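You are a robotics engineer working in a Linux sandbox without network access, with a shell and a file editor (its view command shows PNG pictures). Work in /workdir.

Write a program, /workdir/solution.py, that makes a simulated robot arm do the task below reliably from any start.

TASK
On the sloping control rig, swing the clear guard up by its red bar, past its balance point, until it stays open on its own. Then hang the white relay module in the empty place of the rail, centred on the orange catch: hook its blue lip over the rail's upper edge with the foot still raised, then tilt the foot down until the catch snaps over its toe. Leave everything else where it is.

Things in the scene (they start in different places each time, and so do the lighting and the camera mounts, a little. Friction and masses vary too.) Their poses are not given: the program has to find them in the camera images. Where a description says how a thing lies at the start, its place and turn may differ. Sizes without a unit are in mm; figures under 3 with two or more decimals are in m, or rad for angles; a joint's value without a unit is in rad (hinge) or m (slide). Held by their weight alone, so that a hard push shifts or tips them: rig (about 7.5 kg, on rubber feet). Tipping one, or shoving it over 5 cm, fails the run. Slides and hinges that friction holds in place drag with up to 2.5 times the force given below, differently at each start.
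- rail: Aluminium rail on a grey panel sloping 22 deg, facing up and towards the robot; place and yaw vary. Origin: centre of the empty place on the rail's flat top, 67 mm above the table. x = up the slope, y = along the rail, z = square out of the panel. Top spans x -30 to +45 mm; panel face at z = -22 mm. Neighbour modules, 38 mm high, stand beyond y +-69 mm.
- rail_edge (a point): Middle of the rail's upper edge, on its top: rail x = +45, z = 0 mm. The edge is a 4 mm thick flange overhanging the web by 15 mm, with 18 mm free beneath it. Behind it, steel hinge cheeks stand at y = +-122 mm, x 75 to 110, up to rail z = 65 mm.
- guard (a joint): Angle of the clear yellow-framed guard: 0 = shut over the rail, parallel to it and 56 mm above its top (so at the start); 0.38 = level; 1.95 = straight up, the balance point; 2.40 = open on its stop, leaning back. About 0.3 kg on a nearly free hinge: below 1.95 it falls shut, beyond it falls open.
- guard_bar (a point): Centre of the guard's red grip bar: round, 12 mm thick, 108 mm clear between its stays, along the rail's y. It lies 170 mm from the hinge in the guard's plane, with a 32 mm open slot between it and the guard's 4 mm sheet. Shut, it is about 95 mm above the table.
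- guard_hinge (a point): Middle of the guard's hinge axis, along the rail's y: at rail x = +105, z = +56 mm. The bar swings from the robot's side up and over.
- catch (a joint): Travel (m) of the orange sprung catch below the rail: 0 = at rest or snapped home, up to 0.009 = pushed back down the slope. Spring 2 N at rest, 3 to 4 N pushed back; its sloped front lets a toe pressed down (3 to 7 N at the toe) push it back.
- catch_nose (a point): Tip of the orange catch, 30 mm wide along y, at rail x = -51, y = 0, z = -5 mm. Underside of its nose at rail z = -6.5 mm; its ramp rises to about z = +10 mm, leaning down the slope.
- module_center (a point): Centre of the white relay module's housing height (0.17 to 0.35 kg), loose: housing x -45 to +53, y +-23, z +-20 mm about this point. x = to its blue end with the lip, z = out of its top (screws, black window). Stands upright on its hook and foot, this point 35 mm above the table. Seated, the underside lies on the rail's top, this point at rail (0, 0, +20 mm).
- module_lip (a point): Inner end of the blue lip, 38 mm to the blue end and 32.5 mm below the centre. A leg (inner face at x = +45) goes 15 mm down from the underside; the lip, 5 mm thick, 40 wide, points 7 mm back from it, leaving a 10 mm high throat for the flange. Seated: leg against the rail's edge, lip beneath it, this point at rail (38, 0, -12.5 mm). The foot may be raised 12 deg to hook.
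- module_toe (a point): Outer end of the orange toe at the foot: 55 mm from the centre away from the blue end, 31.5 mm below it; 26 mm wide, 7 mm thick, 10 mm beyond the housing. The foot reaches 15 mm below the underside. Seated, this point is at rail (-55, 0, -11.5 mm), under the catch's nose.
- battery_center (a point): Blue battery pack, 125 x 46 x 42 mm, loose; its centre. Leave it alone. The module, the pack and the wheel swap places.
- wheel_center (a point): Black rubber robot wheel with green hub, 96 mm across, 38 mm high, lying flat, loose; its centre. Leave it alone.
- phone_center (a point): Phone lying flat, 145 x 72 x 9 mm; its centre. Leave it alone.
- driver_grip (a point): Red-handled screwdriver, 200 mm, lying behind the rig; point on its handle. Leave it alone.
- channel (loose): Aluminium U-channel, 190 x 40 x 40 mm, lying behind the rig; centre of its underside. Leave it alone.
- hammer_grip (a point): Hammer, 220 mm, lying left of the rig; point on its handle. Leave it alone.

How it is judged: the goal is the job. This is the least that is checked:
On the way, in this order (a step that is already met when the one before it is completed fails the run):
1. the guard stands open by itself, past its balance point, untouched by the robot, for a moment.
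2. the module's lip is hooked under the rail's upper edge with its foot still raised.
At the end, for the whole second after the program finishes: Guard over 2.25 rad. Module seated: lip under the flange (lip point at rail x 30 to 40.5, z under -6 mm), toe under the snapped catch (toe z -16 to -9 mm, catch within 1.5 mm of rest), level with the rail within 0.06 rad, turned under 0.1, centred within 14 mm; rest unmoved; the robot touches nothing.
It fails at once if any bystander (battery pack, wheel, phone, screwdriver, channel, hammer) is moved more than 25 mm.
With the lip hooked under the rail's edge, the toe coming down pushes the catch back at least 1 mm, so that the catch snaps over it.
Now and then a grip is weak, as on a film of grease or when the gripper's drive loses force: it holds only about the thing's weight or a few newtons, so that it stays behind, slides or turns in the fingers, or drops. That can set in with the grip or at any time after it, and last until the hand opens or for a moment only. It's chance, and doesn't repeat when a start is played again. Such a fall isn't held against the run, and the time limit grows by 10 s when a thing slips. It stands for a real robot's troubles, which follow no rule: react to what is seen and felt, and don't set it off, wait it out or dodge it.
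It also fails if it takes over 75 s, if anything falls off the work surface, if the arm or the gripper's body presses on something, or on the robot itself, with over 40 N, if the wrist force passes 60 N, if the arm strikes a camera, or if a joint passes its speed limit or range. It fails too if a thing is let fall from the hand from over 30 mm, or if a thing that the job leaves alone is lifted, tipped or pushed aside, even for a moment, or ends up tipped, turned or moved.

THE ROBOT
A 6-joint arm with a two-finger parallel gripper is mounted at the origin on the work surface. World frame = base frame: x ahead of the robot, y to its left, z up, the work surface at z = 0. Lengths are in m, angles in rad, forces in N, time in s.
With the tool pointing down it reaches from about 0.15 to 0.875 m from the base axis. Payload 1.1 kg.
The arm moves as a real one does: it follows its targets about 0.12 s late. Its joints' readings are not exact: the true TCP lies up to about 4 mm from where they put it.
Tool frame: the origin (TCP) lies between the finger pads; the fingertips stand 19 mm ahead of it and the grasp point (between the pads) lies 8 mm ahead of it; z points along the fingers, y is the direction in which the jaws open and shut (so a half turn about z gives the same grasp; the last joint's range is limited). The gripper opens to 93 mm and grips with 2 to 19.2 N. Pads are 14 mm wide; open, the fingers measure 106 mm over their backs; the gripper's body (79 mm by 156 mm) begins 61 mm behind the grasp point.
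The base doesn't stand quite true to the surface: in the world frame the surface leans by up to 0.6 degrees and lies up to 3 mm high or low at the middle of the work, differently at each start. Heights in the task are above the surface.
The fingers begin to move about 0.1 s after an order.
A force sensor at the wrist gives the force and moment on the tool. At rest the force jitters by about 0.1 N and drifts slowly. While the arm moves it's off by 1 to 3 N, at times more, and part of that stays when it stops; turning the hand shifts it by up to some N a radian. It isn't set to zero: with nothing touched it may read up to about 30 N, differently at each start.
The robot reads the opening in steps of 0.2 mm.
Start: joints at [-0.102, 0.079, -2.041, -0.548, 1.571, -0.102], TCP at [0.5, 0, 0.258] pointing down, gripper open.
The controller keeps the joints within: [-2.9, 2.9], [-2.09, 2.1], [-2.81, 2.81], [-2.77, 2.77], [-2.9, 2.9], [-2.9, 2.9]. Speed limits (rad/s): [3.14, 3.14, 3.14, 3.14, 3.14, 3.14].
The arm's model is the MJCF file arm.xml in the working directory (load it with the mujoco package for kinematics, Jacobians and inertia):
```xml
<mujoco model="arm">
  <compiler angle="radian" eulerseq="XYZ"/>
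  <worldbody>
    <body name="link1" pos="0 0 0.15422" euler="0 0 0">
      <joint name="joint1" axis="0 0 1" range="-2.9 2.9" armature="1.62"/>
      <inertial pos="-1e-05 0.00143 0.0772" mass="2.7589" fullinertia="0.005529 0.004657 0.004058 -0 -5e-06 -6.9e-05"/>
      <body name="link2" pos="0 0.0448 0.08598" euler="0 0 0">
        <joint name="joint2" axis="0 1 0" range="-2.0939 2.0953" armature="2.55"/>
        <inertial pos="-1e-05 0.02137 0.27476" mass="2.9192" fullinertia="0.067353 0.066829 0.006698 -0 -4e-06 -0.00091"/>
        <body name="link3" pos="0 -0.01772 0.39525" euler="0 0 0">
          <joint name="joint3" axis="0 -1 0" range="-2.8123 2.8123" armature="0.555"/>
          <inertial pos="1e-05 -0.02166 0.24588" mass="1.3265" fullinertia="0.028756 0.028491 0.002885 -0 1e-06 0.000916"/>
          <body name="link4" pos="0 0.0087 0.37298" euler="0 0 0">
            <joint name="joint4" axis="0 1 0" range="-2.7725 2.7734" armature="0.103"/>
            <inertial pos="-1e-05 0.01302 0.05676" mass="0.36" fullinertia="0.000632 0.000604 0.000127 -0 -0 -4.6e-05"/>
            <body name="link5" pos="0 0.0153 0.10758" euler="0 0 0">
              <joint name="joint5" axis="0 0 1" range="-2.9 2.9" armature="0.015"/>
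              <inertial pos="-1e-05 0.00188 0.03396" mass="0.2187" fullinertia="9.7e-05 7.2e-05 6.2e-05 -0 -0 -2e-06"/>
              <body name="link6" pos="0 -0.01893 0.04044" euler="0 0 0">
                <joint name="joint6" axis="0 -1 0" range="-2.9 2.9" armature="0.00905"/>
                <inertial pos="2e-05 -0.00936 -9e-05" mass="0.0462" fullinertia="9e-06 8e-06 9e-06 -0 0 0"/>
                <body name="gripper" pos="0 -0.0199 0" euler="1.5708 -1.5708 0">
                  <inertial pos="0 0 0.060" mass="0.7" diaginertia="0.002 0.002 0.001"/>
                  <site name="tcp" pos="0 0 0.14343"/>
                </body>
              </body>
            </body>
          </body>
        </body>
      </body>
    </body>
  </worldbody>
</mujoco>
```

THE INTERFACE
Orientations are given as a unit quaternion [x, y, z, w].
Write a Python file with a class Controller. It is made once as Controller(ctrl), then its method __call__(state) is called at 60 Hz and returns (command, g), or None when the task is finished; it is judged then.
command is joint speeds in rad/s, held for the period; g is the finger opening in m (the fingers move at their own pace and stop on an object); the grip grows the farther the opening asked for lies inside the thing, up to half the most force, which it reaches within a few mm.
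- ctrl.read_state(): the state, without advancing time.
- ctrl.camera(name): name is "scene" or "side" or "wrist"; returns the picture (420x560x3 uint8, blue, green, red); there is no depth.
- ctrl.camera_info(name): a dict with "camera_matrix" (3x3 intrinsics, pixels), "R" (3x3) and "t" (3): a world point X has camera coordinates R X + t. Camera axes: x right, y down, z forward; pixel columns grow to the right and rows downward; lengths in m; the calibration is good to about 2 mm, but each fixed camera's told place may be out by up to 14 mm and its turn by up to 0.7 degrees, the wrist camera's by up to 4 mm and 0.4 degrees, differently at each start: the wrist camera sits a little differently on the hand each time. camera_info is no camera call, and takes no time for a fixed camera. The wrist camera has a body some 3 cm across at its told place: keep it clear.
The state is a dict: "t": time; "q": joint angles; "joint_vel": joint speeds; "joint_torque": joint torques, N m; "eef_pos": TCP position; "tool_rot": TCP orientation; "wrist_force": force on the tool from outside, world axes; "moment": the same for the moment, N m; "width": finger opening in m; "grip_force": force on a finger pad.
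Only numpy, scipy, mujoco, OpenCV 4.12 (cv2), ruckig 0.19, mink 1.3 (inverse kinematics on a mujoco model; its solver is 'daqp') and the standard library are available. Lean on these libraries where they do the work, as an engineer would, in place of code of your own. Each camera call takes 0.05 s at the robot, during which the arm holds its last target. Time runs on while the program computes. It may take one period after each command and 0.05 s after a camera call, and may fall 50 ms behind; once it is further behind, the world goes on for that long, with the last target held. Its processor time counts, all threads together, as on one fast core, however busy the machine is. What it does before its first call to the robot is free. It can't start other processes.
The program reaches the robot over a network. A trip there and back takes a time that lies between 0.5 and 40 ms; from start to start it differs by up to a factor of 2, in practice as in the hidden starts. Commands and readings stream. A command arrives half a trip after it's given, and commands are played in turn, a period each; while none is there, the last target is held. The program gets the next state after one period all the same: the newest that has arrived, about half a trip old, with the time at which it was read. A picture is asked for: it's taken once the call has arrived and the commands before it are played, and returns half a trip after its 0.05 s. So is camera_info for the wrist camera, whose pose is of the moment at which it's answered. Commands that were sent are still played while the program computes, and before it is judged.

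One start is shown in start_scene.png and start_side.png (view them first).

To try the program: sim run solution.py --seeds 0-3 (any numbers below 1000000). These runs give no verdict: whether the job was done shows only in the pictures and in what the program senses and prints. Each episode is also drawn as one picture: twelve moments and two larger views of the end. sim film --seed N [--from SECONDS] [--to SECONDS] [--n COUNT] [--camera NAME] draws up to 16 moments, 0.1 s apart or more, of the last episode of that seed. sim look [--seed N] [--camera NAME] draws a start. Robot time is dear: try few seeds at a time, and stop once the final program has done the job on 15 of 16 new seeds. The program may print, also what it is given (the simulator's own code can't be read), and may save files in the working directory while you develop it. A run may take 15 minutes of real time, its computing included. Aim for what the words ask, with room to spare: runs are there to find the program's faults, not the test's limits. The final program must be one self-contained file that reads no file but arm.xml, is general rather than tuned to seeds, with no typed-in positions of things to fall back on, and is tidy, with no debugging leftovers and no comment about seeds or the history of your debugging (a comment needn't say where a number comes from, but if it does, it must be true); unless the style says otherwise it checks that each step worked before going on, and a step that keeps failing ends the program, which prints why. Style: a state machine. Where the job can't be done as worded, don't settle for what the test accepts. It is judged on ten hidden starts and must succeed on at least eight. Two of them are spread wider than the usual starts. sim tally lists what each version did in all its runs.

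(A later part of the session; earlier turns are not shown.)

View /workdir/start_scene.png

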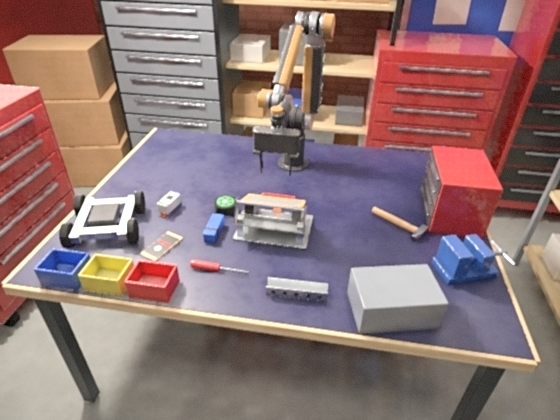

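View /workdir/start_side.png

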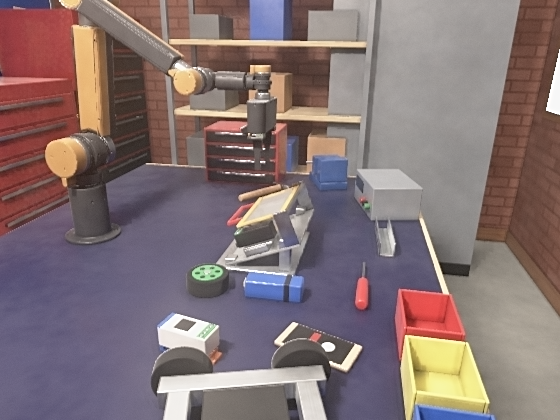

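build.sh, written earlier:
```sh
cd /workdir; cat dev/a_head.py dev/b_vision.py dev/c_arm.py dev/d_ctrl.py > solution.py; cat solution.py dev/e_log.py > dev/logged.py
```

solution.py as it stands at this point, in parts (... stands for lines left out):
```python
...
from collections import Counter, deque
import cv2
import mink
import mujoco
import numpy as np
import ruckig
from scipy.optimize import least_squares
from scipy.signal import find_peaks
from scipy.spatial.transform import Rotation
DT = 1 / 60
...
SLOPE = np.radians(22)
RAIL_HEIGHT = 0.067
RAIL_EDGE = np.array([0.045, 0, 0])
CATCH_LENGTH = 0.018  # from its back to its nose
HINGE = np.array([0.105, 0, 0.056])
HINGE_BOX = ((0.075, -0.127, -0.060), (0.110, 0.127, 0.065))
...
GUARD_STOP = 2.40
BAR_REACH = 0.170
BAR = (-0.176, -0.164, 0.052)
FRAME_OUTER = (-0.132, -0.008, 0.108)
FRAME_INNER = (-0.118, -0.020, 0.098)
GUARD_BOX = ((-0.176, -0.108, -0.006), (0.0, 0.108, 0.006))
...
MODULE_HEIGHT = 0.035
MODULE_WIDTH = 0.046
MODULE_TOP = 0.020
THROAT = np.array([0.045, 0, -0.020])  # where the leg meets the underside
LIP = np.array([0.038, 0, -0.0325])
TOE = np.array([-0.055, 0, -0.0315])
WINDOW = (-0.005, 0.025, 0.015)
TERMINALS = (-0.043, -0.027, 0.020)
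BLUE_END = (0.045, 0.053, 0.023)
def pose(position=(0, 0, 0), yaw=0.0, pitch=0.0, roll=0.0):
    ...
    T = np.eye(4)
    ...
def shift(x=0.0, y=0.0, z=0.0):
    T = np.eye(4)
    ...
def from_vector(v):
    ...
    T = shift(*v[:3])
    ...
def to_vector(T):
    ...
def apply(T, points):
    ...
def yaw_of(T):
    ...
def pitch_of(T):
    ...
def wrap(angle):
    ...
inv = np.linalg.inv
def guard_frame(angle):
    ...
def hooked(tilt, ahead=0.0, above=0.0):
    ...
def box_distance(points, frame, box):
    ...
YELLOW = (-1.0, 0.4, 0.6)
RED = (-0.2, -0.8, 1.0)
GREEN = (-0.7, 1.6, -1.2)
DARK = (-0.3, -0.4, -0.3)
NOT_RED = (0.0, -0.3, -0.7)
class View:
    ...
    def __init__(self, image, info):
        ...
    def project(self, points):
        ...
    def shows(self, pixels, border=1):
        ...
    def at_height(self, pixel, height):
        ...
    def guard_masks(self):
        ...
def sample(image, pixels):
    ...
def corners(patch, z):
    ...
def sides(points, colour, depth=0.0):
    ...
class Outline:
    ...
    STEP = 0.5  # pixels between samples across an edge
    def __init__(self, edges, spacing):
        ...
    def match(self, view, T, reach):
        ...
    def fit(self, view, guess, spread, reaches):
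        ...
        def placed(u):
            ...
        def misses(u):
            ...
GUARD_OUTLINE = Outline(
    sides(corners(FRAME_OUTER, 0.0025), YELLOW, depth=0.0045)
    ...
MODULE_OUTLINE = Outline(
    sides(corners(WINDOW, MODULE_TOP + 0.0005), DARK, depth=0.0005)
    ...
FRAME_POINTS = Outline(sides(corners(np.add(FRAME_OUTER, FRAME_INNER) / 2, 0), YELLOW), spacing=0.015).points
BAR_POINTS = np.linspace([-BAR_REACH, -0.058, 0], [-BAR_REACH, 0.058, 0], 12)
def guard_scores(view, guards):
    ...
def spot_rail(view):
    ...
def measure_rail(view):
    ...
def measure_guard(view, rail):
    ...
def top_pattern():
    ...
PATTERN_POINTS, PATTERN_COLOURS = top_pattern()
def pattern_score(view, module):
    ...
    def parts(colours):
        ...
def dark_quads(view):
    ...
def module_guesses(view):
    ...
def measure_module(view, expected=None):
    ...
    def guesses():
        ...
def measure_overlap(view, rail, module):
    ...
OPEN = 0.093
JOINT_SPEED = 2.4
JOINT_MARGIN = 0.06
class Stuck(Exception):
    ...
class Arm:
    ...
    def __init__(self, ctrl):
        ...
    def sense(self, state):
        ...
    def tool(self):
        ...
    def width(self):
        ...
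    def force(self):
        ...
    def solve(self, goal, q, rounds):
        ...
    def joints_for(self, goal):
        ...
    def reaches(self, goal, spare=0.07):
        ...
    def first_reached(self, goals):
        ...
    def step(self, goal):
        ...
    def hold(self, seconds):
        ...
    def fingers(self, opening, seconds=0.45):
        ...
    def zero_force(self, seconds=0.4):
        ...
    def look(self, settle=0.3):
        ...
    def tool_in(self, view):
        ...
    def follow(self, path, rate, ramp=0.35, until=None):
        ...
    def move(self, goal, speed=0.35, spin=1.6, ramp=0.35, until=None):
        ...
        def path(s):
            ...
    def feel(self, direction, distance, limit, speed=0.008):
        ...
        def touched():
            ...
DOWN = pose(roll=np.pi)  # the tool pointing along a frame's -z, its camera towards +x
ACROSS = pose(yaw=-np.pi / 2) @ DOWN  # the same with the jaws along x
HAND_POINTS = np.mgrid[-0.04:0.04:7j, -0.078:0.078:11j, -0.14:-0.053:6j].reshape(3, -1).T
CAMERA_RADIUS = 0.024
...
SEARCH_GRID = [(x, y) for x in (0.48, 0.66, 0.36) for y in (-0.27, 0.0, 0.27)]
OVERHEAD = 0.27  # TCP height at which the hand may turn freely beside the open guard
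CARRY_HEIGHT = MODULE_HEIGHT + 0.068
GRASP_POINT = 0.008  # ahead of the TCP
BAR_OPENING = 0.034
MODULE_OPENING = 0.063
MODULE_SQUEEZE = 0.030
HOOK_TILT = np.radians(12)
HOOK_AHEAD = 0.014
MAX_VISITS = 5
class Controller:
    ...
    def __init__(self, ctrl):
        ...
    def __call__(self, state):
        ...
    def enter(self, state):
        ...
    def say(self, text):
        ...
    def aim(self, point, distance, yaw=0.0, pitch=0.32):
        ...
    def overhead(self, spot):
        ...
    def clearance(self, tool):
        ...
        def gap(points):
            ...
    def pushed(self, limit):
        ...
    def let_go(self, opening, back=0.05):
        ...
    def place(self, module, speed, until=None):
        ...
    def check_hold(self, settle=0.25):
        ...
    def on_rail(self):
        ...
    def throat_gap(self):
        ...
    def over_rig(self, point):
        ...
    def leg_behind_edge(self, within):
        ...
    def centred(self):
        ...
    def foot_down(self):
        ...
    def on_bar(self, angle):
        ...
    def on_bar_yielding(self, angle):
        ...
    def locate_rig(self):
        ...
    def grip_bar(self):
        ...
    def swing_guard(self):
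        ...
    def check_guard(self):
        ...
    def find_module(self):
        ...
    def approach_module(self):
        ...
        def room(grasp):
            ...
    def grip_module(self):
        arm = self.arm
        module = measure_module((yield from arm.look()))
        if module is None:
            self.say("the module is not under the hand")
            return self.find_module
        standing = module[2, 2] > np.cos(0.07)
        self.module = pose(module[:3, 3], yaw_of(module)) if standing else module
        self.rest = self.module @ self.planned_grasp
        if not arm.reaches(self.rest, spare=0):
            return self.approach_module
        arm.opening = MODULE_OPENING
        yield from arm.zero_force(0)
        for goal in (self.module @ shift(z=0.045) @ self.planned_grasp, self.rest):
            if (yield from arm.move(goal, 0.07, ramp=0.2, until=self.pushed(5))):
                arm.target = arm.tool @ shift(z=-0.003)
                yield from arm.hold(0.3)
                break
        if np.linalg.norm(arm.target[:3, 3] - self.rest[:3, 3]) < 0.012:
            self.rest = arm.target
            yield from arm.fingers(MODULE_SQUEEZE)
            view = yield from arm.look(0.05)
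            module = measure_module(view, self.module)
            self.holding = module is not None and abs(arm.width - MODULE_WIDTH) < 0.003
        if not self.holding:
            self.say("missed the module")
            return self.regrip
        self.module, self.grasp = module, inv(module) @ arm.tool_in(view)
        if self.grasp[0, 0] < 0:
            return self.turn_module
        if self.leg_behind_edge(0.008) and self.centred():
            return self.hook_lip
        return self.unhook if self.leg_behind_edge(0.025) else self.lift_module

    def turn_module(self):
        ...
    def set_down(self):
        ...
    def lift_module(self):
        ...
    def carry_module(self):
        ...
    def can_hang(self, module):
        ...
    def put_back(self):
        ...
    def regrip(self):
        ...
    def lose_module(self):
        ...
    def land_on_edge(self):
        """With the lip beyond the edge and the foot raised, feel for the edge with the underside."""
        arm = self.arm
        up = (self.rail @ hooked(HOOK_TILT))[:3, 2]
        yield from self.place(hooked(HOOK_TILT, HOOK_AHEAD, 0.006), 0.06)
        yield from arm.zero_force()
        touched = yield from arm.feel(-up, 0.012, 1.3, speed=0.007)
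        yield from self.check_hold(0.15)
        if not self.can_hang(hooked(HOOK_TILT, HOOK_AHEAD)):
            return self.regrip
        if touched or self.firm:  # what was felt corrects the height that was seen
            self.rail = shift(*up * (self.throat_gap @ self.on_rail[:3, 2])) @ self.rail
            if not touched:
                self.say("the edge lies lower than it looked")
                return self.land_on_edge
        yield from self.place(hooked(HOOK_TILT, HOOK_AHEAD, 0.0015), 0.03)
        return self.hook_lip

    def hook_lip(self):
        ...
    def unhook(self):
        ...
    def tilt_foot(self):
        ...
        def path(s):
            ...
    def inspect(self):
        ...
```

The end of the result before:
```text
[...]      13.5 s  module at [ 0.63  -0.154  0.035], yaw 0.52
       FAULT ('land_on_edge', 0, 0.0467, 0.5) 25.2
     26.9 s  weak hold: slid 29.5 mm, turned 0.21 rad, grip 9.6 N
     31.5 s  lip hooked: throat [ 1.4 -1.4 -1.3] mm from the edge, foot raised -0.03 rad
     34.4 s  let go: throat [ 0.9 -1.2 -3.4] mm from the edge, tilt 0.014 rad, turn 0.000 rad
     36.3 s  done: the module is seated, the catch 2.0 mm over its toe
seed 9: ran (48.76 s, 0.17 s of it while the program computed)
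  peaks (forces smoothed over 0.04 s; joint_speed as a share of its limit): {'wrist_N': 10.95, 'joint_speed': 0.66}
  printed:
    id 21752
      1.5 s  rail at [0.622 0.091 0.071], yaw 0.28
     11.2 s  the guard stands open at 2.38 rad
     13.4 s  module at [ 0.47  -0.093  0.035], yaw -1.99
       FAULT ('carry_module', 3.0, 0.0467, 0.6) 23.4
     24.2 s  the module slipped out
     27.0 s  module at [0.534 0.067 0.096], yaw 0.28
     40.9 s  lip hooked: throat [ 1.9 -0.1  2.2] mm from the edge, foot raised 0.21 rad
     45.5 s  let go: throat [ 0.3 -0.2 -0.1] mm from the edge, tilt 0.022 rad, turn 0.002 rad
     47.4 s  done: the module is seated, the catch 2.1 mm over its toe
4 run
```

```bash
cd /workdir; python - <<'E'
exec(open('dev/ed.py').read())
e=Ed('d_ctrl.py')
e.rep("        yield from self.place(hooked(HOOK_TILT, HOOK_AHEAD, 0.006), 0.06)\n","        yield from arm.zero_force(0)\n        yield from self.place(hooked(HOOK_TILT, HOOK_AHEAD, 0.006), 0.05, until=self.pushed(5))\n")
E
sh dev/build.sh; wc solution.py; awk 'length>120{print FILENAME": "FNR}' solution.py; sed -n 1,400p solution.py
```

```bash
cd /workdir; sleep 2; sed -n '400,$p' solution.py
```

```text
  993  5009 44145 solution.py
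"""Open the rig's guard, then hook the relay module on the rail and snap it in.

The job is a state machine (class Controller). Each state is a generator that yields one
command per period and returns the next state. Poses are 4x4 matrices; units are m, rad, N, s.
"""
from collections import Counter, deque

import cv2
import mink
import mujoco
import numpy as np
import ruckig
from scipy.optimize import least_squares
from scipy.signal import find_peaks
from scipy.spatial.transform import Rotation

DT = 1 / 60

# The rig, in the rail's frame.
SLOPE = np.radians(22)
RAIL_HEIGHT = 0.067
RAIL_EDGE = np.array([0.045, 0, 0])
CATCH_LENGTH = 0.018  # from its back to its nose
HINGE = np.array([0.105, 0, 0.056])
HINGE_BOX = ((0.075, -0.127, -0.060), (0.110, 0.127, 0.065))

# The guard, in its own frame. A patch is (from x, to x, half width).
GUARD_STOP = 2.40
BAR_REACH = 0.170
BAR = (-0.176, -0.164, 0.052)
FRAME_OUTER = (-0.132, -0.008, 0.108)
FRAME_INNER = (-0.118, -0.020, 0.098)
GUARD_BOX = ((-0.176, -0.108, -0.006), (0.0, 0.108, 0.006))

# The module, in its own frame.
MODULE_HEIGHT = 0.035
MODULE_WIDTH = 0.046
MODULE_TOP = 0.020
THROAT = np.array([0.045, 0, -0.020])  # where the leg meets the underside
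LIP = np.array([0.038, 0, -0.0325])
TOE = np.array([-0.055, 0, -0.0315])
WINDOW = (-0.005, 0.025, 0.015)
TERMINALS = (-0.043, -0.027, 0.020)
BLUE_END = (0.045, 0.053, 0.023)


# ---------------------------------------------------------------- geometry

def pose(position=(0, 0, 0), yaw=0.0, pitch=0.0, roll=0.0):
    """A pose whose x axis heads along yaw and rises by pitch."""
    T = np.eye(4)
    T[:3, :3] = Rotation.from_euler("ZYX", [yaw, -pitch, roll]).as_matrix()
    T[:3, 3] = position
    return T


def shift(x=0.0, y=0.0, z=0.0):
    T = np.eye(4)
    T[:3, 3] = x, y, z
    return T


def from_vector(v):
    """The pose with translation v[:3] and rotation vector v[3:]."""
    T = shift(*v[:3])
    T[:3, :3] = Rotation.from_rotvec(v[3:]).as_matrix()
    return T


def to_vector(T):
    return np.r_[T[:3, 3], Rotation.from_matrix(T[:3, :3]).as_rotvec()]


def apply(T, points):
    return np.asarray(points) @ T[:3, :3].T + T[:3, 3]


def yaw_of(T):
    return np.arctan2(-T[0, 1], T[1, 1])


def pitch_of(T):
    return np.arctan2(T[2, 0], T[2, 2])


def wrap(angle):
    return (angle + np.pi) % (2 * np.pi) - np.pi


inv = np.linalg.inv


def guard_frame(angle):
    """The guard in the rail's frame: origin on the hinge, the bar on its -x axis."""
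    return pose(HINGE, pitch=-angle)


def hooked(tilt, ahead=0.0, above=0.0):
    """The module in the rail's frame: foot raised by tilt, throat ahead of and above the edge."""
    return pose(RAIL_EDGE, pitch=-tilt) @ shift(ahead, 0, above) @ shift(*-THROAT)


def box_distance(points, frame, box):
    local = apply(inv(frame), points)
    return np.linalg.norm(local - np.clip(local, *box), axis=-1)


# ---------------------------------------------------------------- vision

# Weights on (blue, green, red) that bring out one colour against its surroundings.
YELLOW = (-1.0, 0.4, 0.6)
RED = (-0.2, -0.8, 1.0)
GREEN = (-0.7, 1.6, -1.2)
DARK = (-0.3, -0.4, -0.3)
NOT_RED = (0.0, -0.3, -0.7)


class View:
    """One picture, with the camera's pose when it was taken."""

    def __init__(self, image, info):
        self.image = image
        self.K = np.asarray(info["camera_matrix"], float)
        self.from_world = shift(*info["t"])
        self.from_world[:3, :3] = info["R"]
        self.camera = inv(self.from_world)
        self.smooth = cv2.GaussianBlur(image.astype(np.float32), (0, 0), 0.8)

    def project(self, points):
        rays = apply(self.from_world, points) @ self.K.T
        return rays[..., :2] / np.maximum(rays[..., 2:], 1e-3)

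    def shows(self, pixels, border=1):
        return np.all((pixels > border) & (pixels < np.array(self.image.shape[1::-1]) - 1 - border), axis=-1)

    def at_height(self, pixel, height):
        ray = self.camera[:3, :3] @ np.linalg.solve(self.K, [*pixel, 1])
        return self.camera[:3, 3] + ray * (height - self.camera[2, 3]) / ray[2]

    def guard_masks(self):
        """Where the picture is yellow and where it is red, as 0 or 1."""
        hue, saturation, value = cv2.split(cv2.cvtColor(self.image, cv2.COLOR_BGR2HSV))
        yellow = (hue >= 13) & (hue <= 36) & (saturation > 45) & (value > 70)
        red = ((hue <= 6) | (hue >= 170)) & (saturation > 80) & (value > 50)
        return yellow.astype(np.float32), red.astype(np.float32)


def sample(image, pixels):
    """Bilinear look-up of a 2-D array of pixels; zero outside the picture."""
    return cv2.remap(image, pixels.astype(np.float32), None, cv2.INTER_LINEAR)


def corners(patch, z):
    x0, x1, half = patch
    return np.array([[x0, -half, z], [x1, -half, z], [x1, half, z], [x0, half, z]])


def sides(points, colour, depth=0.0):
    return [(a, b, colour, depth) for a, b in zip(points, np.roll(points, -1, axis=0))]


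class Outline:
    """Straight edges (start, end, colour, depth) of a thing; seen from +z the colour is on the left.

    An edge with a depth tops a wall of that colour: where the wall shows, its foot is the boundary.
    """

    STEP = 0.5  # pixels between samples across an edge

    def __init__(self, edges, spacing):
        rows = []
        for start, end, colour, depth in edges:
            span = np.subtract(end, start)
            length = np.linalg.norm(span)
            for s in np.linspace(0, 1, max(int(length / spacing), 3) + 2)[1:-1]:
                rows.append([start + s * span, span / length, colour, (0, 0, -depth)])
        self.points, self.tangents, self.colours, self.walls = np.array(rows).transpose(1, 0, 2)

    def match(self, view, T, reach):
        """Model points whose edge shows within reach pixels, its normals and its pixels."""
        wall_shows = np.cross(self.tangents, (inv(T) @ view.camera)[:3, 3] - self.points)[:, 2:] < 0
        points = self.points + self.walls * wall_shows
        pixels = view.project(apply(T, points))
        along = view.project(apply(T, points + 1e-3 * self.tangents)) - pixels
        normals = np.c_[along[:, 1], -along[:, 0]] / np.linalg.norm(along, axis=1, keepdims=True)
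        offsets = np.arange(-reach - 1, reach + 1.01, self.STEP)
        lines = pixels[:, None] + offsets[:, None] * normals[:, None]
        profile = np.einsum("nkc,nc->nk", sample(view.smooth, lines), self.colours)
        rise = np.gradient(profile, self.STEP, axis=1)
        crests = rise[:, 1:-1] * (rise[:, 1:-1] >= np.maximum(rise[:, :-2], rise[:, 2:]))
        peak = 1 + np.argmax(crests * (1 - 0.3 * np.abs(offsets[1:-1]) / reach), axis=1)
        before, top, after = (rise[np.arange(len(peak)), peak + k] for k in (-1, 0, 1))
        vertex = 0.5 * (before - after) / np.minimum(before - 2 * top + after, -1e-6)
        good = view.shows(lines).all(axis=1) & (top > 5) & (top >= before) & (top >= after)
        found = pixels + (offsets[peak] + self.STEP * vertex)[:, None] * normals
        return points[good], normals[good], found[good]

    def fit(self, view, guess, spread, reaches):
        """The pose near the guess that fits the picture, and the share of the outline that agrees.

        spread tells how far the guess may be off, along and about each of its own axes.
        """
        def placed(u):
            return guess @ from_vector(u * spread)

        def misses(u):
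            return np.sum((view.project(apply(placed(u), points)) - found) * normals, axis=1)

        u = np.zeros(6)
        for reach in reaches:
            points, normals, found = self.match(view, placed(u), reach)
            soft = reach / 5
            u = least_squares(lambda u: np.r_[soft * np.arcsinh(misses(u) / soft), u], u,
                              ftol=1e-4, max_nfev=12).x
        shown = view.shows(view.project(apply(placed(u), self.points)), border=4).sum()
        return placed(u), np.sum(np.abs(misses(u)) < 1.2) / max(shown, 0.75 * len(self.points))


GUARD_OUTLINE = Outline(
    sides(corners(FRAME_OUTER, 0.0025), YELLOW, depth=0.0045)
    + sides(corners(FRAME_INNER, 0.0025)[::-1], YELLOW, depth=0.0025)
    + sides(corners(BAR, 0), RED)[1::2], spacing=0.006)
MODULE_OUTLINE = Outline(
    sides(corners(WINDOW, MODULE_TOP + 0.0005), DARK, depth=0.0005)
    + sides(corners(TERMINALS, MODULE_TOP + 0.001), GREEN, depth=0.001)
    + sides(corners(BLUE_END, MODULE_TOP), NOT_RED)[3:], spacing=0.002)
FRAME_POINTS = Outline(sides(corners(np.add(FRAME_OUTER, FRAME_INNER) / 2, 0), YELLOW), spacing=0.015).points
BAR_POINTS = np.linspace([-BAR_REACH, -0.058, 0], [-BAR_REACH, 0.058, 0], 12)


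def guard_scores(view, guards):
    """How well each of the guard poses covers yellow with its frame and red with its bar, 0 to 1."""
    guards = np.asarray(guards)
    total = 0
    for mask, points, weight in zip(view.guard_masks(), (FRAME_POINTS, BAR_POINTS), (0.7, 0.3)):
        near = cv2.GaussianBlur(cv2.dilate(mask, np.ones((5, 5))), (0, 0), 2.5)
        world = points @ guards[:, :3, :3].transpose(0, 2, 1) + guards[:, None, :3, 3]
        total = total + weight * sample(near, view.project(world)).mean(axis=1)
    return total


def spot_rail(view):
    """The rail's rough pose, from a red bar with the shut guard's frame behind it, or None."""
    _, _, stats, centres = cv2.connectedComponentsWithStats(view.guard_masks()[1].astype(np.uint8))
    bar = apply(guard_frame(0), [-BAR_REACH, 0, 0])
    bar_height = apply(pose((0, 0, RAIL_HEIGHT), pitch=SLOPE), bar)[2]
    turns = np.array([pose(yaw=yaw) for yaw in np.arange(-1.2, 1.2, 0.05)])
    nudges = np.array([pose((x, y, 0), pitch=SLOPE) @ shift(*-bar)
                       for x in np.arange(-0.018, 0.007, 0.006) for y in np.arange(-0.032, 0.033, 0.008)])
    around = (turns[:, None] @ nudges).reshape(-1, 4, 4)
    best, best_score = None, 0.4
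    for blob in 1 + np.argsort(-stats[1:, cv2.CC_STAT_AREA])[:8]:
        rails = shift(*view.at_height(centres[blob], bar_height)) @ around
        scores = guard_scores(view, rails @ guard_frame(0))
        if scores.max() > best_score:
            best, best_score = rails[scores.argmax()], scores.max()
    return best


def measure_rail(view):
    """The rail's pose from the edges of the shut guard, or None."""
    rough = spot_rail(view)
    if rough is None:
        return None
    guard, _ = GUARD_OUTLINE.fit(view, rough @ guard_frame(0), [0.02] * 3 + [0.05] * 3, reaches=(10, 5))
    sloped = pose(guard[:3, 3], yaw_of(guard), SLOPE)
    guard, share = GUARD_OUTLINE.fit(view, sloped, [0.01] * 3 + [0.002, 0.002, 0.02], reaches=(5, 2))
    rail = guard @ inv(guard_frame(0))
    return rail if share > 0.5 and abs(rail[2, 3] - RAIL_HEIGHT) < 0.015 else None


def measure_guard(view, rail):
    """The guard's angle, or None if it does not show."""
    angles = np.arange(0, GUARD_STOP + 0.2, 0.02)
    scores = guard_scores(view, [rail @ guard_frame(angle) for angle in angles])
    return angles[scores.argmax()] if scores.max() > 0.4 else None


def top_pattern():
    """Points on the module's top, and their rough colours."""
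    x, y = (grid.ravel() for grid in np.meshgrid(np.arange(-0.042, 0.052, 0.002), np.arange(-0.018, 0.019, 0.004)))
    colours = np.full((len(x), 3), 220.0)
    for (x0, x1, half), colour in ((WINDOW, (80, 80, 80)), (TERMINALS, (150, 190, 135)), (BLUE_END, (210, 130, 100))):
        colours[(x > x0) & (x < x1) & (np.abs(y) < half)] = colour
    return np.c_[x, y, np.full(len(x), MODULE_TOP)], colours


PATTERN_POINTS, PATTERN_COLOURS = top_pattern()


def pattern_score(view, module):
    """How well the picture correlates with the module's top in this pose: the lesser of brightness and tint."""
    def parts(colours):
        grey = colours.mean(axis=1, keepdims=True)
        return [(part - part.mean(axis=0)).ravel() for part in (grey, colours - grey)]

    pixels = view.project(apply(module, PATTERN_POINTS))
    shown = view.shows(pixels)
    if shown.mean() < 0.75:
        return 0.0
    return min(a @ b / (np.linalg.norm(a) * np.linalg.norm(b) + 1e-6)
               for a, b in zip(parts(sample(view.smooth, pixels[None, shown])[0]), parts(PATTERN_COLOURS[shown])))


def dark_quads(view):
    """Corner pixels of the four-sided patches that are darker than all around them."""
    grey = cv2.cvtColor(view.smooth, cv2.COLOR_BGR2GRAY)
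    quads = []
    for level in range(50, 250, 15):
        for contour in cv2.findContours((grey < level).astype(np.uint8), cv2.RETR_LIST, cv2.CHAIN_APPROX_SIMPLE)[0]:
            area = -cv2.contourArea(contour, oriented=True)
            if not 120 < area < 20000:
                continue
            hull = cv2.convexHull(contour, clockwise=True)
            quad = cv2.approxPolyDP(hull, 0.05 * cv2.arcLength(hull, True), True)[:, 0].astype(np.float32)
            if len(quad) != 4 or not 0.75 < cv2.contourArea(quad) / area < 1.15 or not view.shows(quad).all():
                continue
            quad = cv2.cornerSubPix(grey, quad, (3, 3), (-1, -1), (cv2.TERM_CRITERIA_COUNT, 8, 0))
            if all(np.abs(np.sort(quad, axis=0) - np.sort(other, axis=0)).max() > 0.5 for other in quads):
                quads.append(quad)
    return quads


def module_guesses(view):
    """Rough poses of the module, taking each dark patch for its window; the likeliest first."""
    guesses = []
    for quad in dark_quads(view):
        window = corners(WINDOW, MODULE_TOP)
        centre = window.mean(axis=0)
        _, turns, places, _ = cv2.solvePnPGeneric(window - centre, quad.astype(float), view.K, None,
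                                                  flags=cv2.SOLVEPNP_IPPE)
        faces = [view.camera @ from_vector(np.r_[place.ravel(), turn.ravel()])
                 for turn, place in zip(turns, places) if np.isfinite(turn).all()]
        faces += [pose(face[:3, 3], yaw_of(face)) for face in faces[:1]]
        guesses += [face @ pose(yaw=k * np.pi / 2) @ shift(*-centre) for face in faces for k in range(4)]
    scores = [pattern_score(view, guess) for guess in guesses]
    return [guesses[k] for k in np.argsort(scores)[::-1][:4] if scores[k] > 0.25]


def measure_module(view, expected=None):
    """The module's pose, near the expected one or wherever else its top shows, or None."""
    def guesses():
        if expected is not None:
            yield expected
        yield from module_guesses(view)

    best, best_share = None, 0.7
    for guess in guesses():
        module, share = MODULE_OUTLINE.fit(view, guess, [0.02] * 3 + [0.1] * 3, reaches=(8, 5, 3, 2))
        if share > best_share and pattern_score(view, module) > 0.45:
            best, best_share = module, share
        if best_share > 0.93:
            break
    return best


def measure_overlap(view, rail, module):
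    """How far the catch's nose reaches over the toe of the seated module, or None if it does not show."""
    x = np.arange(-0.085, -0.055, 0.00025)
    strip = np.stack(np.broadcast_arrays(x, np.linspace(-0.010, 0.010, 11)[:, None], -0.005), axis=-1)
    blue, _, red = sample(view.smooth, view.project(apply(rail, strip))).mean(axis=0).T
    rise = np.gradient(red - blue)
    edges, _ = find_peaks(rise, height=max(0.5 * rise.max(), 0.8), distance=8)
    if not len(edges):
        return None
    toe = apply(inv(rail) @ module, [0, 0, MODULE_TOP])[0] + TOE[0]
    return x[edges[0]] + CATCH_LENGTH - toe


# ---------------------------------------------------------------- arm

OPEN = 0.093
JOINT_SPEED = 2.4
JOINT_MARGIN = 0.06


class Stuck(Exception):
    """The job cannot go on; the message says why."""


class Arm:
    """Motions and senses. A motion is a generator of (joint speeds, opening) commands."""

    def __init__(self, ctrl):
        self.ctrl = ctrl
        self.model = mujoco.MjModel.from_xml_path("arm.xml")
        self.config = mink.Configuration(self.model)
        self.task = mink.FrameTask("tcp", "site", position_cost=1.0, orientation_cost=0.3, lm_damping=1e-3)
        self.limits = [mink.ConfigurationLimit(self.model, min_distance_from_limits=JOINT_MARGIN)]
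        self.state = self.q = self.start_q = self.target = None
        self.mount = None  # the camera in the tool's frame
        self.opening = OPEN
        self.forces = deque(maxlen=10)
        self.force_zero = np.zeros(3)

    def sense(self, state):
        self.state = state
        self.forces.append(np.array(state["wrist_force"]))
        if self.q is None:
            self.q = self.start_q = np.array(state["q"])
```

```text
            self.q = self.start_q = np.array(state["q"])
            self.target = self.tool

    @property
    def tool(self):
        return from_vector(np.r_[self.state["eef_pos"], Rotation.from_quat(self.state["tool_rot"]).as_rotvec()])

    @property
    def width(self):
        return self.state["width"]

    @property
    def force(self):
        return np.mean(list(self.forces)[-3:], axis=0) - self.force_zero

    def solve(self, goal, q, rounds):
        self.config.update(q)
        self.task.set_target(mink.SE3.from_matrix(goal))
        for _ in range(rounds):
            change = mink.solve_ik(self.config, [self.task], 1.0, "daqp", damping=1e-6, limits=self.limits)
            size = np.abs(change).max()
            self.config.integrate_inplace(change, min(1.0, 0.4 / (size + 1e-9)))
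            if size < 1e-3:
                break
        return self.config.q.copy()

    def joints_for(self, goal):
        """Joint angles that reach the goal with the elbow and wrist as at the start, or None."""
        seed = self.start_q.copy()
        seed[0] = np.arctan2(goal[1, 3], goal[0, 3])
        twist = wrap(seed[0] - np.arctan2(goal[1, 0], goal[0, 0]))
        q = self.solve(goal @ pose(yaw=-twist), seed, 40)
        if np.abs(self.task.compute_error(self.config)).max() > 1e-3:
            return None
        q[5] = wrap(q[5] + twist)
        return q

    def reaches(self, goal, spare=0.07):
        """Whether the goal is in reach, with spare radians left in the elbow and the last joint."""
        q = self.joints_for(goal)
        return q is not None and 0.25 + spare < abs(q[2]) < 2.72 - spare and abs(q[5]) < 2.83 - spare

    def first_reached(self, goals):
        """The first of the goals that is in reach, else the last."""
        return next(filter(self.reaches, goals), goals[-1])

    def step(self, goal):
        """The command for one period that takes the target to the goal."""
        self.target = goal
        speeds = (self.solve(goal, self.q, 2) - self.q) / DT
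        speeds *= min(1.0, JOINT_SPEED / (np.abs(speeds).max() + 1e-9))
        self.q = self.q + speeds * DT
        return speeds, self.opening

    def hold(self, seconds):
        for _ in range(round(seconds / DT)):
            yield self.step(self.target)

    def fingers(self, opening, seconds=0.45):
        self.opening = opening
        yield from self.hold(seconds)

    def zero_force(self, seconds=0.4):
        yield from self.hold(seconds)
        self.force_zero = np.mean(self.forces, axis=0)

    def look(self, settle=0.3):
        """A View from the wrist camera, once the arm has come to rest."""
        yield from self.hold(settle)
        view = View(self.ctrl.camera("wrist"), self.ctrl.camera_info("wrist"))
        if self.mount is None:
            self.mount = inv(self.tool) @ view.camera
        yield from self.hold(DT)
        return view

    def tool_in(self, view):
        """The tool's pose when the picture was taken."""
        return view.camera @ inv(self.mount)

    def follow(self, path, rate, ramp=0.35, until=None):
        """Run along path(s), s from 0 to 1 at up to rate per second. True if until() ended it."""
        plan = ruckig.InputParameter(1)
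        plan.current_position, plan.target_position = [0.0], [1.0]
        plan.max_velocity, plan.max_acceleration, plan.max_jerk = [rate], [rate / ramp], [3 * rate / ramp ** 2]
        timing = ruckig.Trajectory(1)
        ruckig.Ruckig(1).calculate(plan, timing)
        for t in np.arange(DT, timing.duration + DT, DT):
            if until and until():
                return True
            yield self.step(path(timing.at_time(min(t, timing.duration))[0][0]))
        return False

    def move(self, goal, speed=0.35, spin=1.6, ramp=0.35, until=None):
        """Go straight to the goal, turning the way that the last joint allows."""
        q = self.joints_for(goal)
        if q is None or abs(q[5]) > self.model.jnt_range[5, 1] - JOINT_MARGIN:
            raise Stuck(f"the arm cannot reach {np.round(goal[:3, 3], 3)}")
        start = self.target
        swing = (q[0] - q[5]) - (self.q[0] - self.q[5])
        lean = to_vector(inv(pose(yaw=swing) @ start) @ goal)[3:]
        travel = goal[:3, 3] - start[:3, 3]

        def path(s):
            T = pose(yaw=s * swing) @ start @ from_vector(np.r_[0, 0, 0, s * lean])
            T[:3, 3] = start[:3, 3] + s * travel
            return T

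        turn = max(abs(swing), np.abs(q - self.q).max())
        seconds = max(np.linalg.norm(travel) / speed, turn / spin, 0.02)
        return (yield from self.follow(path, 1 / seconds, ramp, until))

    def feel(self, direction, distance, limit, speed=0.008):
        """Creep along a direction until limit newtons push back. True if they did."""
        def touched():
            return -self.force @ direction > limit

        goal = shift(*direction * distance) @ self.target
        lag = self.target[:3, 3] - self.tool[:3, 3]
        if not (yield from self.move(goal, speed, ramp=0.1, until=touched)):
            yield from self.hold(0.2)
            return touched()
        ahead = (self.target[:3, 3] - self.tool[:3, 3] - lag) @ direction
        self.target = shift(*-direction * ahead) @ self.target
        return True


# ---------------------------------------------------------------- the job

DOWN = pose(roll=np.pi)  # the tool pointing along a frame's -z, its camera towards +x
ACROSS = pose(yaw=-np.pi / 2) @ DOWN  # the same with the jaws along x
HAND_POINTS = np.mgrid[-0.04:0.04:7j, -0.078:0.078:11j, -0.14:-0.053:6j].reshape(3, -1).T
CAMERA_RADIUS = 0.024
# Spots whose overhead views together cover the work area.
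SEARCH_GRID = [(x, y) for x in (0.48, 0.66, 0.36) for y in (-0.27, 0.0, 0.27)]
OVERHEAD = 0.27  # TCP height at which the hand may turn freely beside the open guard
CARRY_HEIGHT = MODULE_HEIGHT + 0.068
GRASP_POINT = 0.008  # ahead of the TCP
BAR_OPENING = 0.034
MODULE_OPENING = 0.063
MODULE_SQUEEZE = 0.030
HOOK_TILT = np.radians(12)
HOOK_AHEAD = 0.014
MAX_VISITS = 5


class Controller:
    """The state machine.

    locate_rig > grip_bar > swing_guard > check_guard > find_module > approach_module > grip_module >
    lift_module > carry_module > land_on_edge > hook_lip > tilt_foot > inspect.
    Detours: turn_module, put_back, regrip, unhook and lose_module.
    """

    def __init__(self, ctrl):
        cv2.setNumThreads(1)
        self.arm = Arm(ctrl)
        self.rail = None
        self.give = np.zeros(2)  # how far the hand has given way: along the guard, along the bar
        self.module = None  # as last seen
        self.planned_grasp = self.grasp = None  # the tool in the module's frame: wanted, and as last seen
        self.holding = self.in_sight = self.firm = False
        self.rest = None  # the tool's pose where the module was gripped, or is to be set down
        self.visits = Counter()
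        self.steps = self.locate_rig()

    def __call__(self, state):
        self.arm.sense(state)
        try:
            if self.holding and self.arm.width < MODULE_WIDTH - 0.008:
                self.enter(self.lose_module)
            while True:
                try:
                    return next(self.steps)
                except StopIteration as end:
                    if end.value is None:
                        return None
                    self.enter(end.value)
        except Stuck as why:
            self.say(f"giving up: {why}")
            return None

    def enter(self, state):
        self.visits[state.__name__] += 1
        if self.visits[state.__name__] > MAX_VISITS:
            raise Stuck(f"{state.__name__} has been tried {MAX_VISITS} times")
        self.steps = state()

    def say(self, text):
        print(f"{self.arm.state['t']:5.1f} s  {text}")

    # ------------------------------------------------------------ shared by the states

    def aim(self, point, distance, yaw=0.0, pitch=0.32):
        """The tool pose that shows the point above the fingers in the picture."""
        sighted = apply(self.arm.mount, np.array([0, -0.08, 1]) * distance)
        return pose(point, yaw, pitch) @ DOWN @ shift(*-sighted)

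    def overhead(self, spot):
        return self.aim([*spot, MODULE_HEIGHT + MODULE_TOP], 0.46)

    def clearance(self, tool):
        """The gap that hand and camera keep, in this pose, from the open guard and its hinge."""
        def gap(points):
            return min(box_distance(apply(tool, points), self.rail @ guard_frame(GUARD_STOP), GUARD_BOX).min(),
                       box_distance(apply(tool, points), self.rail, HINGE_BOX).min())

        return min(gap(HAND_POINTS), gap(self.arm.mount[:3, 3]) - CAMERA_RADIUS)

    def pushed(self, limit):
        return lambda: np.linalg.norm(self.arm.force) > limit

    def let_go(self, opening, back=0.05):
        self.holding = False
        yield from self.arm.fingers(opening, 0.35)
        yield from self.arm.move(self.arm.target @ shift(z=-back), 0.2)

    def place(self, module, speed, until=None):
        """Move the held module to a pose in the rail's frame."""
        return (yield from self.arm.move(self.rail @ module @ self.grasp, speed, spin=0.8, until=until))

    def check_hold(self, settle=0.25):
        """Measure the module in the hand. True if it is gripped firmly and has not moved in the fingers."""
        view = yield from self.arm.look(settle)
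        tool = self.arm.tool_in(view)
        self.module = tool @ inv(self.grasp)
        module = measure_module(view, self.module)
        self.in_sight = self.firm = module is not None
        if module is None:
            self.say("the module's top does not show in the hand")
            return False
        change = to_vector(inv(self.module) @ module)
        slid, turned = np.linalg.norm(change[:3]), np.linalg.norm(change[3:])
        self.module, self.grasp = module, inv(module) @ tool
        squeeze = self.arm.state["grip_force"]
        self.firm = slid < 0.003 and turned < 0.07 and squeeze > 5
        if not self.firm:
            self.say(f"weak hold: slid {slid * 1e3:.1f} mm, turned {turned:.2f} rad, grip {squeeze:.1f} N")
        return self.firm

    @property
    def on_rail(self):
        """The module as last seen, in the rail's frame."""
        return inv(self.rail) @ self.module

    @property
    def throat_gap(self):
        """From the middle of the rail's edge to the module's throat, in the rail's frame."""
        return apply(self.on_rail, THROAT) - RAIL_EDGE

    def over_rig(self, point):
        return np.all(np.abs(apply(inv(self.rail), point)[:2]) < (0.08, 0.11))

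    def leg_behind_edge(self, within):
        along, _, above = self.throat_gap
        return -0.005 < along < within and abs(above) < 0.007 and abs(yaw_of(self.on_rail)) < 0.3

    def centred(self):
        return abs(self.on_rail[1, 3]) < 0.007 and abs(yaw_of(self.on_rail)) < 0.06

    def foot_down(self):
        return abs(pitch_of(self.on_rail)) < 0.05 and apply(self.on_rail, TOE)[2] < -0.007

    # ------------------------------------------------------------ the guard

    def on_bar(self, angle):
        """The tool holding the bar; it leans forward so that the bar comes to rest on one finger."""
        bar = apply(self.rail @ guard_frame(angle), [-BAR_REACH, 0, 0])
        distance = np.hypot(*self.rail[:2, 3])  # the elbow limits the lean nearby, the reach calls for it far off
        lean = np.interp(angle, [0, GUARD_STOP], [np.interp(distance, [0.44, 0.52], [0.15, 0.40]),
                                                  np.interp(distance, [0.68, 0.80], [0.18, 0.50])])
        return pose(bar, yaw_of(self.rail), lean) @ ACROSS @ shift(z=-0.003)

    def on_bar_yielding(self, angle):
        """The same, giving way a little each period to forces across the bar's arc."""
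        across = (self.rail @ guard_frame(angle))[:3, :2]
        load = self.arm.force @ across
        self.give = np.clip(self.give + 0.0015 * DT * (load - np.clip(load, -2, 2)), -0.012, 0.012)
        return shift(*across @ self.give) @ self.on_bar(angle)

    def locate_rig(self):
        arm = self.arm
        arm.opening = OPEN
        for spot in [None] + SEARCH_GRID:
            if spot:
                yield from arm.move(self.overhead(spot))
            view = yield from arm.look(0.3 if spot else 0.1)
            rough = spot_rail(view) if spot or self.rail is None else self.rail
            if rough is None:
                continue
            middle = apply(rough, [0.015, 0, HINGE[2]])
            close_up = arm.first_reached([self.aim(middle, 0.28, yaw_of(rough), pitch) for pitch in (SLOPE, 0.15)])
            if not arm.reaches(close_up):
                continue
            yield from arm.move(close_up)
            rail = measure_rail((yield from arm.look(0.4)))
            if rail is not None:
                self.rail = rail
                self.say(f"rail at {np.round(rail[:3, 3], 3)}, yaw {yaw_of(rail):.2f}")
                return self.grip_bar
        raise Stuck("the shut guard is nowhere to be seen")

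    def grip_bar(self):
        arm = self.arm
        arm.opening = BAR_OPENING
        yield from arm.move(self.on_bar(0) @ shift(z=-0.045))
        yield from arm.zero_force(0.3)
        if not (yield from arm.move(self.on_bar(0), 0.07, until=self.pushed(6))):
            arm.opening, self.give = 0.0, np.zeros(2)
            for _ in range(round(0.7 / DT)):
                yield arm.step(self.on_bar_yielding(0))
            if 0.009 < arm.width < 0.015:
                return self.swing_guard
        self.say("missed the bar")
        yield from self.let_go(BAR_OPENING)
        return self.locate_rig

    def swing_guard(self):
        """Lead the bar along its arc to just short of the stop."""
        arm = self.arm
        if (yield from arm.follow(lambda s: self.on_bar_yielding(s * (GUARD_STOP - 0.05)), 1 / 3.6, ramp=0.6,
                                  until=lambda: arm.width < 0.006 or np.linalg.norm(arm.force) > 25)):
            self.say("the bar slipped out" if arm.width < 0.006 else "the guard resists")
        yield from arm.hold(0.15)
        yield from self.let_go(BAR_OPENING)
        return self.check_guard

    def check_guard(self):
        arm = self.arm
        arm.opening = OPEN
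        angle = measure_guard((yield from arm.look(0.4)), self.rail)
        if angle is None:
            yield from arm.move(self.aim(apply(self.rail, HINGE), 0.38, yaw_of(self.rail), 0.55))
            angle = measure_guard((yield from arm.look()), self.rail)
        if angle is None or angle < GUARD_STOP - 0.2:
            self.say("the guard is not open")
            return self.locate_rig
        self.say(f"the guard stands open at {angle:.2f} rad")
        return self.find_module

    # ------------------------------------------------------------ fetching the module

    def find_module(self):
        arm = self.arm
        arm.opening = OPEN
        if arm.target[2, 3] < OVERHEAD:
            yield from arm.move(shift(z=OVERHEAD - arm.target[2, 3]) @ arm.target)
        last_seen = [] if self.module is None else [self.module[:2, 3]]
        for viewpoint in filter(arm.reaches, map(self.overhead, last_seen + SEARCH_GRID)):
            yield from arm.move(viewpoint, 0.45)
            view = yield from arm.look()
            module = measure_module(view)
            if module is None:
                continue
            # From this far, what it rests on tells its height and tilt better than its outline does.
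            top = view.project(apply(module, [0, 0, MODULE_TOP]))
            on_rig = view.at_height(top, self.rail[2, 3] + 0.045)
            if self.over_rig(on_rig):
                face = pose(on_rig, yaw_of(module), SLOPE - HOOK_TILT / 2)
            else:
                face = pose(view.at_height(top, MODULE_HEIGHT + MODULE_TOP), yaw_of(module))
            self.module = face @ shift(z=-MODULE_TOP)
            self.say(f"module at {np.round(self.module[:3, 3], 3)}, yaw {yaw_of(module):.2f}")
            return self.approach_module
        raise Stuck("the module's top is nowhere to be seen; it may have toppled")

    def approach_module(self):
        """Choose a grasp and hover over it. Only one with the camera over the blue end will do at the rail."""
        def room(grasp):
            gap = min(self.clearance(shift(z=z) @ self.module @ grasp) for z in (0, 0.04, 0.08, 0.16))
            return min(gap, 0.012) if self.arm.reaches(self.module @ grasp) else -1

        arm = self.arm
        grasps = [shift(0.003, 0, 0.003) @ pose(yaw=yaw, pitch=lean) @ shift(z=GRASP_POINT) @ DOWN
                  for yaw, leans in ((0, (0, 0.15, 0.3, -0.12)), (np.pi, (0, 0.3, -0.3))) for lean in leans]
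        self.planned_grasp = max(grasps, key=room)
        if room(self.planned_grasp) <= 0:
            raise Stuck("there is no room to grip the module")
        hover = shift(z=0.08) @ self.module @ self.planned_grasp
        yield from arm.move(shift(z=OVERHEAD - hover[2, 3]) @ hover, spin=2.0)
        yield from arm.move(hover)
        return self.grip_module

    def grip_module(self):
        arm = self.arm
        module = measure_module((yield from arm.look()))
        if module is None:
            self.say("the module is not under the hand")
            return self.find_module
        standing = module[2, 2] > np.cos(0.07)
        self.module = pose(module[:3, 3], yaw_of(module)) if standing else module
        self.rest = self.module @ self.planned_grasp
        if not arm.reaches(self.rest, spare=0):
            return self.approach_module
        arm.opening = MODULE_OPENING
        yield from arm.zero_force(0)
        for goal in (self.module @ shift(z=0.045) @ self.planned_grasp, self.rest):
            if (yield from arm.move(goal, 0.07, ramp=0.2, until=self.pushed(5))):
                arm.target = arm.tool @ shift(z=-0.003)
                yield from arm.hold(0.3)
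                break
        if np.linalg.norm(arm.target[:3, 3] - self.rest[:3, 3]) < 0.012:
            self.rest = arm.target
            yield from arm.fingers(MODULE_SQUEEZE)
            view = yield from arm.look(0.05)
            module = measure_module(view, self.module)
            self.holding = module is not None and abs(arm.width - MODULE_WIDTH) < 0.003
        if not self.holding:
            self.say("missed the module")
            return self.regrip
        self.module, self.grasp = module, inv(module) @ arm.tool_in(view)
        if self.grasp[0, 0] < 0:
            return self.turn_module
        if self.leg_behind_edge(0.008) and self.centred():
            return self.hook_lip
        return self.unhook if self.leg_behind_edge(0.025) else self.lift_module

    def turn_module(self):
        """The module could only be gripped back to front: turn it on the spot until that is no longer so."""
        arm = self.arm
        wanted = wrap(arm.q[5] + np.pi)
        turn = np.sign(wanted) * (abs(wanted) - 2.66 if abs(wanted) > 2.72 else 0.45)
        self.say(f"turning the module by {turn:.2f} rad to grip it the other way round")
        centre = shift(*self.module[:3, 3])
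        self.rest = centre @ pose(yaw=turn) @ inv(centre) @ arm.target
        yield from arm.move(shift(z=0.012) @ arm.target, 0.1)
        yield from self.set_down()
        self.module = self.rest @ inv(self.grasp)
        yield from self.let_go(MODULE_OPENING, back=0.15)
        arm.opening = OPEN
        return self.approach_module

    def set_down(self):
        """Take the module over its resting place and lower it until it is borne."""
        arm = self.arm
        height = max(arm.target[2, 3] - self.rest[2, 3], 0.01)
        yield from arm.move(shift(z=height) @ self.rest, 0.2, spin=1.0)
        yield from arm.zero_force(0.25)
        yield from arm.feel(np.array([0, 0, -1.0]), height + 0.001, 6, speed=0.03)

    def lift_module(self):
        arm = self.arm
        rise = max(CARRY_HEIGHT - self.module[2, 3], 0.045)
        for height in (0.015, rise):
            yield from arm.move(shift(z=height) @ self.rest, 0.15)
            if not (yield from self.check_hold(0.15)):
                return self.put_back
        return self.carry_module

    def carry_module(self):
        """Carry it low, round to the front of the rig, and from there up the slope to the edge."""
        arm = self.arm
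        if not self.over_rig(self.module[:3, 3]):
            level = pose([*self.rail[:2, 3], CARRY_HEIGHT], yaw_of(self.rail))
            x, y, _ = apply(inv(level), self.module[:3, 3])
            if x > -0.10 and abs(y) > 0.11:
                corner = apply(level, [-0.12, np.sign(y) * max(abs(y), 0.23), 0])
                unwind = arm.q[5] - np.clip(arm.q[5], -2.3, 2.3)
                yield from arm.move(pose(corner, unwind) @ shift(*-self.module[:3, 3]) @ arm.target, 0.2)
            height = self.grasp[2, 3] + 0.05 * abs(self.grasp[2, 0])  # a tilted module's end hangs lower
            fronts = [level @ shift(-back, 0, height + extra) @ DOWN
                      for back, extra in ((0.15, 0), (0.11, 0.03), (0.07, 0.06))]
            yield from arm.move(arm.first_reached(fronts), 0.2, spin=1.3)
            yield from self.check_hold(0.15)
        hover = hooked(HOOK_TILT, HOOK_AHEAD, 0.028)
        if self.can_hang(hover):
            yield from self.place(hover, 0.2)
            yield from self.check_hold()
            if self.can_hang(hooked(HOOK_TILT, HOOK_AHEAD)):
                return self.land_on_edge
        self.rest = self.rail @ hooked(0.14, HOOK_AHEAD) @ self.planned_grasp  # its foot on the rail's top
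        yield from arm.move(shift(z=self.rest[2, 3] + 0.055 - arm.target[2, 3]) @ arm.target, 0.15)
        return self.put_back

    def can_hang(self, module):
        """Whether the module, as it lies in the hand, can be taken to this pose on the rail."""
        along, _, up = apply(self.grasp, [0, 0, GRASP_POINT])
        well_held = self.in_sight and abs(along) < 0.016 and up < MODULE_TOP and abs(pitch_of(self.grasp @ DOWN)) < 0.5
        return (well_held and self.clearance(self.rail @ module @ self.grasp) > 0.008
                and self.arm.reaches(self.rail @ hooked(0) @ self.grasp, spare=0))

    def put_back(self):
        self.say("putting the module down for a new grip")
        yield from self.set_down()
        return self.regrip

    def regrip(self):
        yield from self.let_go(MODULE_OPENING)
        return self.grip_module

    def lose_module(self):
        self.say("the module slipped out")
        self.module = self.arm.tool @ inv(self.grasp)
        yield from self.let_go(MODULE_OPENING, back=0.03)
        return self.find_module

    # ------------------------------------------------------------ hanging it on the rail

    def land_on_edge(self):
        """With the lip beyond the edge and the foot raised, feel for the edge with the underside."""
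        arm = self.arm
        up = (self.rail @ hooked(HOOK_TILT))[:3, 2]
        yield from arm.zero_force(0)
        yield from self.place(hooked(HOOK_TILT, HOOK_AHEAD, 0.006), 0.05, until=self.pushed(5))
        yield from arm.zero_force()
        touched = yield from arm.feel(-up, 0.012, 1.3, speed=0.007)
        yield from self.check_hold(0.15)
        if not self.can_hang(hooked(HOOK_TILT, HOOK_AHEAD)):
            return self.regrip
        if touched or self.firm:  # what was felt corrects the height that was seen
            self.rail = shift(*up * (self.throat_gap @ self.on_rail[:3, 2])) @ self.rail
            if not touched:
                self.say("the edge lies lower than it looked")
                return self.land_on_edge
        yield from self.place(hooked(HOOK_TILT, HOOK_AHEAD, 0.0015), 0.03)
        return self.hook_lip

    def hook_lip(self):
        """Draw the module down the slope until its leg meets the edge, the lip under the flange."""
        arm = self.arm
        yield from arm.zero_force()
        along = (arm.target @ inv(self.grasp))[:3, 0]
        yield from arm.feel(-along, max(self.throat_gap[0], 0) + 0.004, 1.5, speed=0.009)
        yield from self.check_hold()
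        gap = f"throat {np.round(self.throat_gap * 1e3, 1)} mm from the edge"
        if self.in_sight and self.leg_behind_edge(0.005):
            self.say(f"lip hooked: {gap}, foot raised {-pitch_of(self.on_rail):.2f} rad")
            return self.tilt_foot
        self.say(f"not hooked: {gap}")
        return self.unhook if self.firm else self.regrip

    def unhook(self):
        """Bring a module that hangs askew or half hooked to the middle of the place."""
        arm = self.arm
        ahead, aside, _ = self.throat_gap
        yield from arm.zero_force(0.2)
        if self.foot_down() and abs(aside) < 0.028 and ahead < 0.005:  # the catch holds the toe
            yield from self.place(hooked(0, 0.001, 0.001), 0.02, until=self.pushed(15))
            yield from self.check_hold()
            return self.hook_lip
        for module in (shift(y=aside) @ hooked(HOOK_TILT, ahead + 0.002, 0.001), hooked(HOOK_TILT, HOOK_AHEAD, 0.003)):
            yield from self.place(module, 0.04, until=self.pushed(15))
        return self.land_on_edge if (yield from self.check_hold()) else self.regrip

    def tilt_foot(self):
        """Turn the module about the edge so that the toe passes the catch, press it home and draw it tight."""
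        arm = self.arm
        uphill, _, normal = self.rail[:3, :3].T
        pivot, start = self.module @ shift(*THROAT), arm.target
        tilt = max(0.01 - pitch_of(self.on_rail), 0.001)
        sink = np.clip(self.throat_gap[2], 0, 0.005)

        def path(s):
            return shift(*-sink * min(1, 3 * s) * normal) @ pivot @ pose(pitch=s * tilt) @ inv(pivot) @ start

        yield from arm.follow(path, 0.14 / tilt, until=self.pushed(22))
        yield from arm.feel(-normal, 0.005, 10, speed=0.007)
        yield from arm.hold(0.2)
        yield from arm.feel(-uphill, 0.005, 4, speed=0.008)
        yield from self.check_hold()
        if self.foot_down():
            return self.inspect
        self.say(f"the foot is still raised {-pitch_of(self.on_rail):.2f} rad")
        return self.tilt_foot if self.firm else self.regrip

    def inspect(self):
        """Let go, then check the module's seat from above and the catch from beside the foot."""
        arm = self.arm
        yield from self.let_go(MODULE_OPENING)
        arm.opening = OPEN
        module = measure_module((yield from arm.look()), self.module)
        if module is None:
            return self.find_module
        self.module = module
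        self.say(f"let go: throat {np.round(self.throat_gap * 1e3, 1)} mm from the edge, "
                 f"tilt {pitch_of(self.on_rail):.3f} rad, turn {yaw_of(self.on_rail):.3f} rad")
        if not (self.leg_behind_edge(0.005) and self.centred() and self.foot_down()):
            self.say("the module is not seated")
            return self.grip_module
        above, beside = arm.target, self.rail @ shift(-0.06, 0.02, 0.09) @ ACROSS
        overlap = None
        if arm.reaches(beside):
            yield from arm.move(beside)
            view = yield from arm.look()
            module = measure_module(view, module)
            overlap = None if module is None else measure_overlap(view, self.rail, module)
        if overlap is None:
            self.say("done: the module is seated, but the catch does not show")
        elif overlap > 0.0005:
            self.say(f"done: the module is seated, the catch {overlap * 1e3:.1f} mm over its toe")
        else:
            self.say("the catch has not snapped over the toe")
            yield from arm.move(above)
            return self.grip_module
        return None
```

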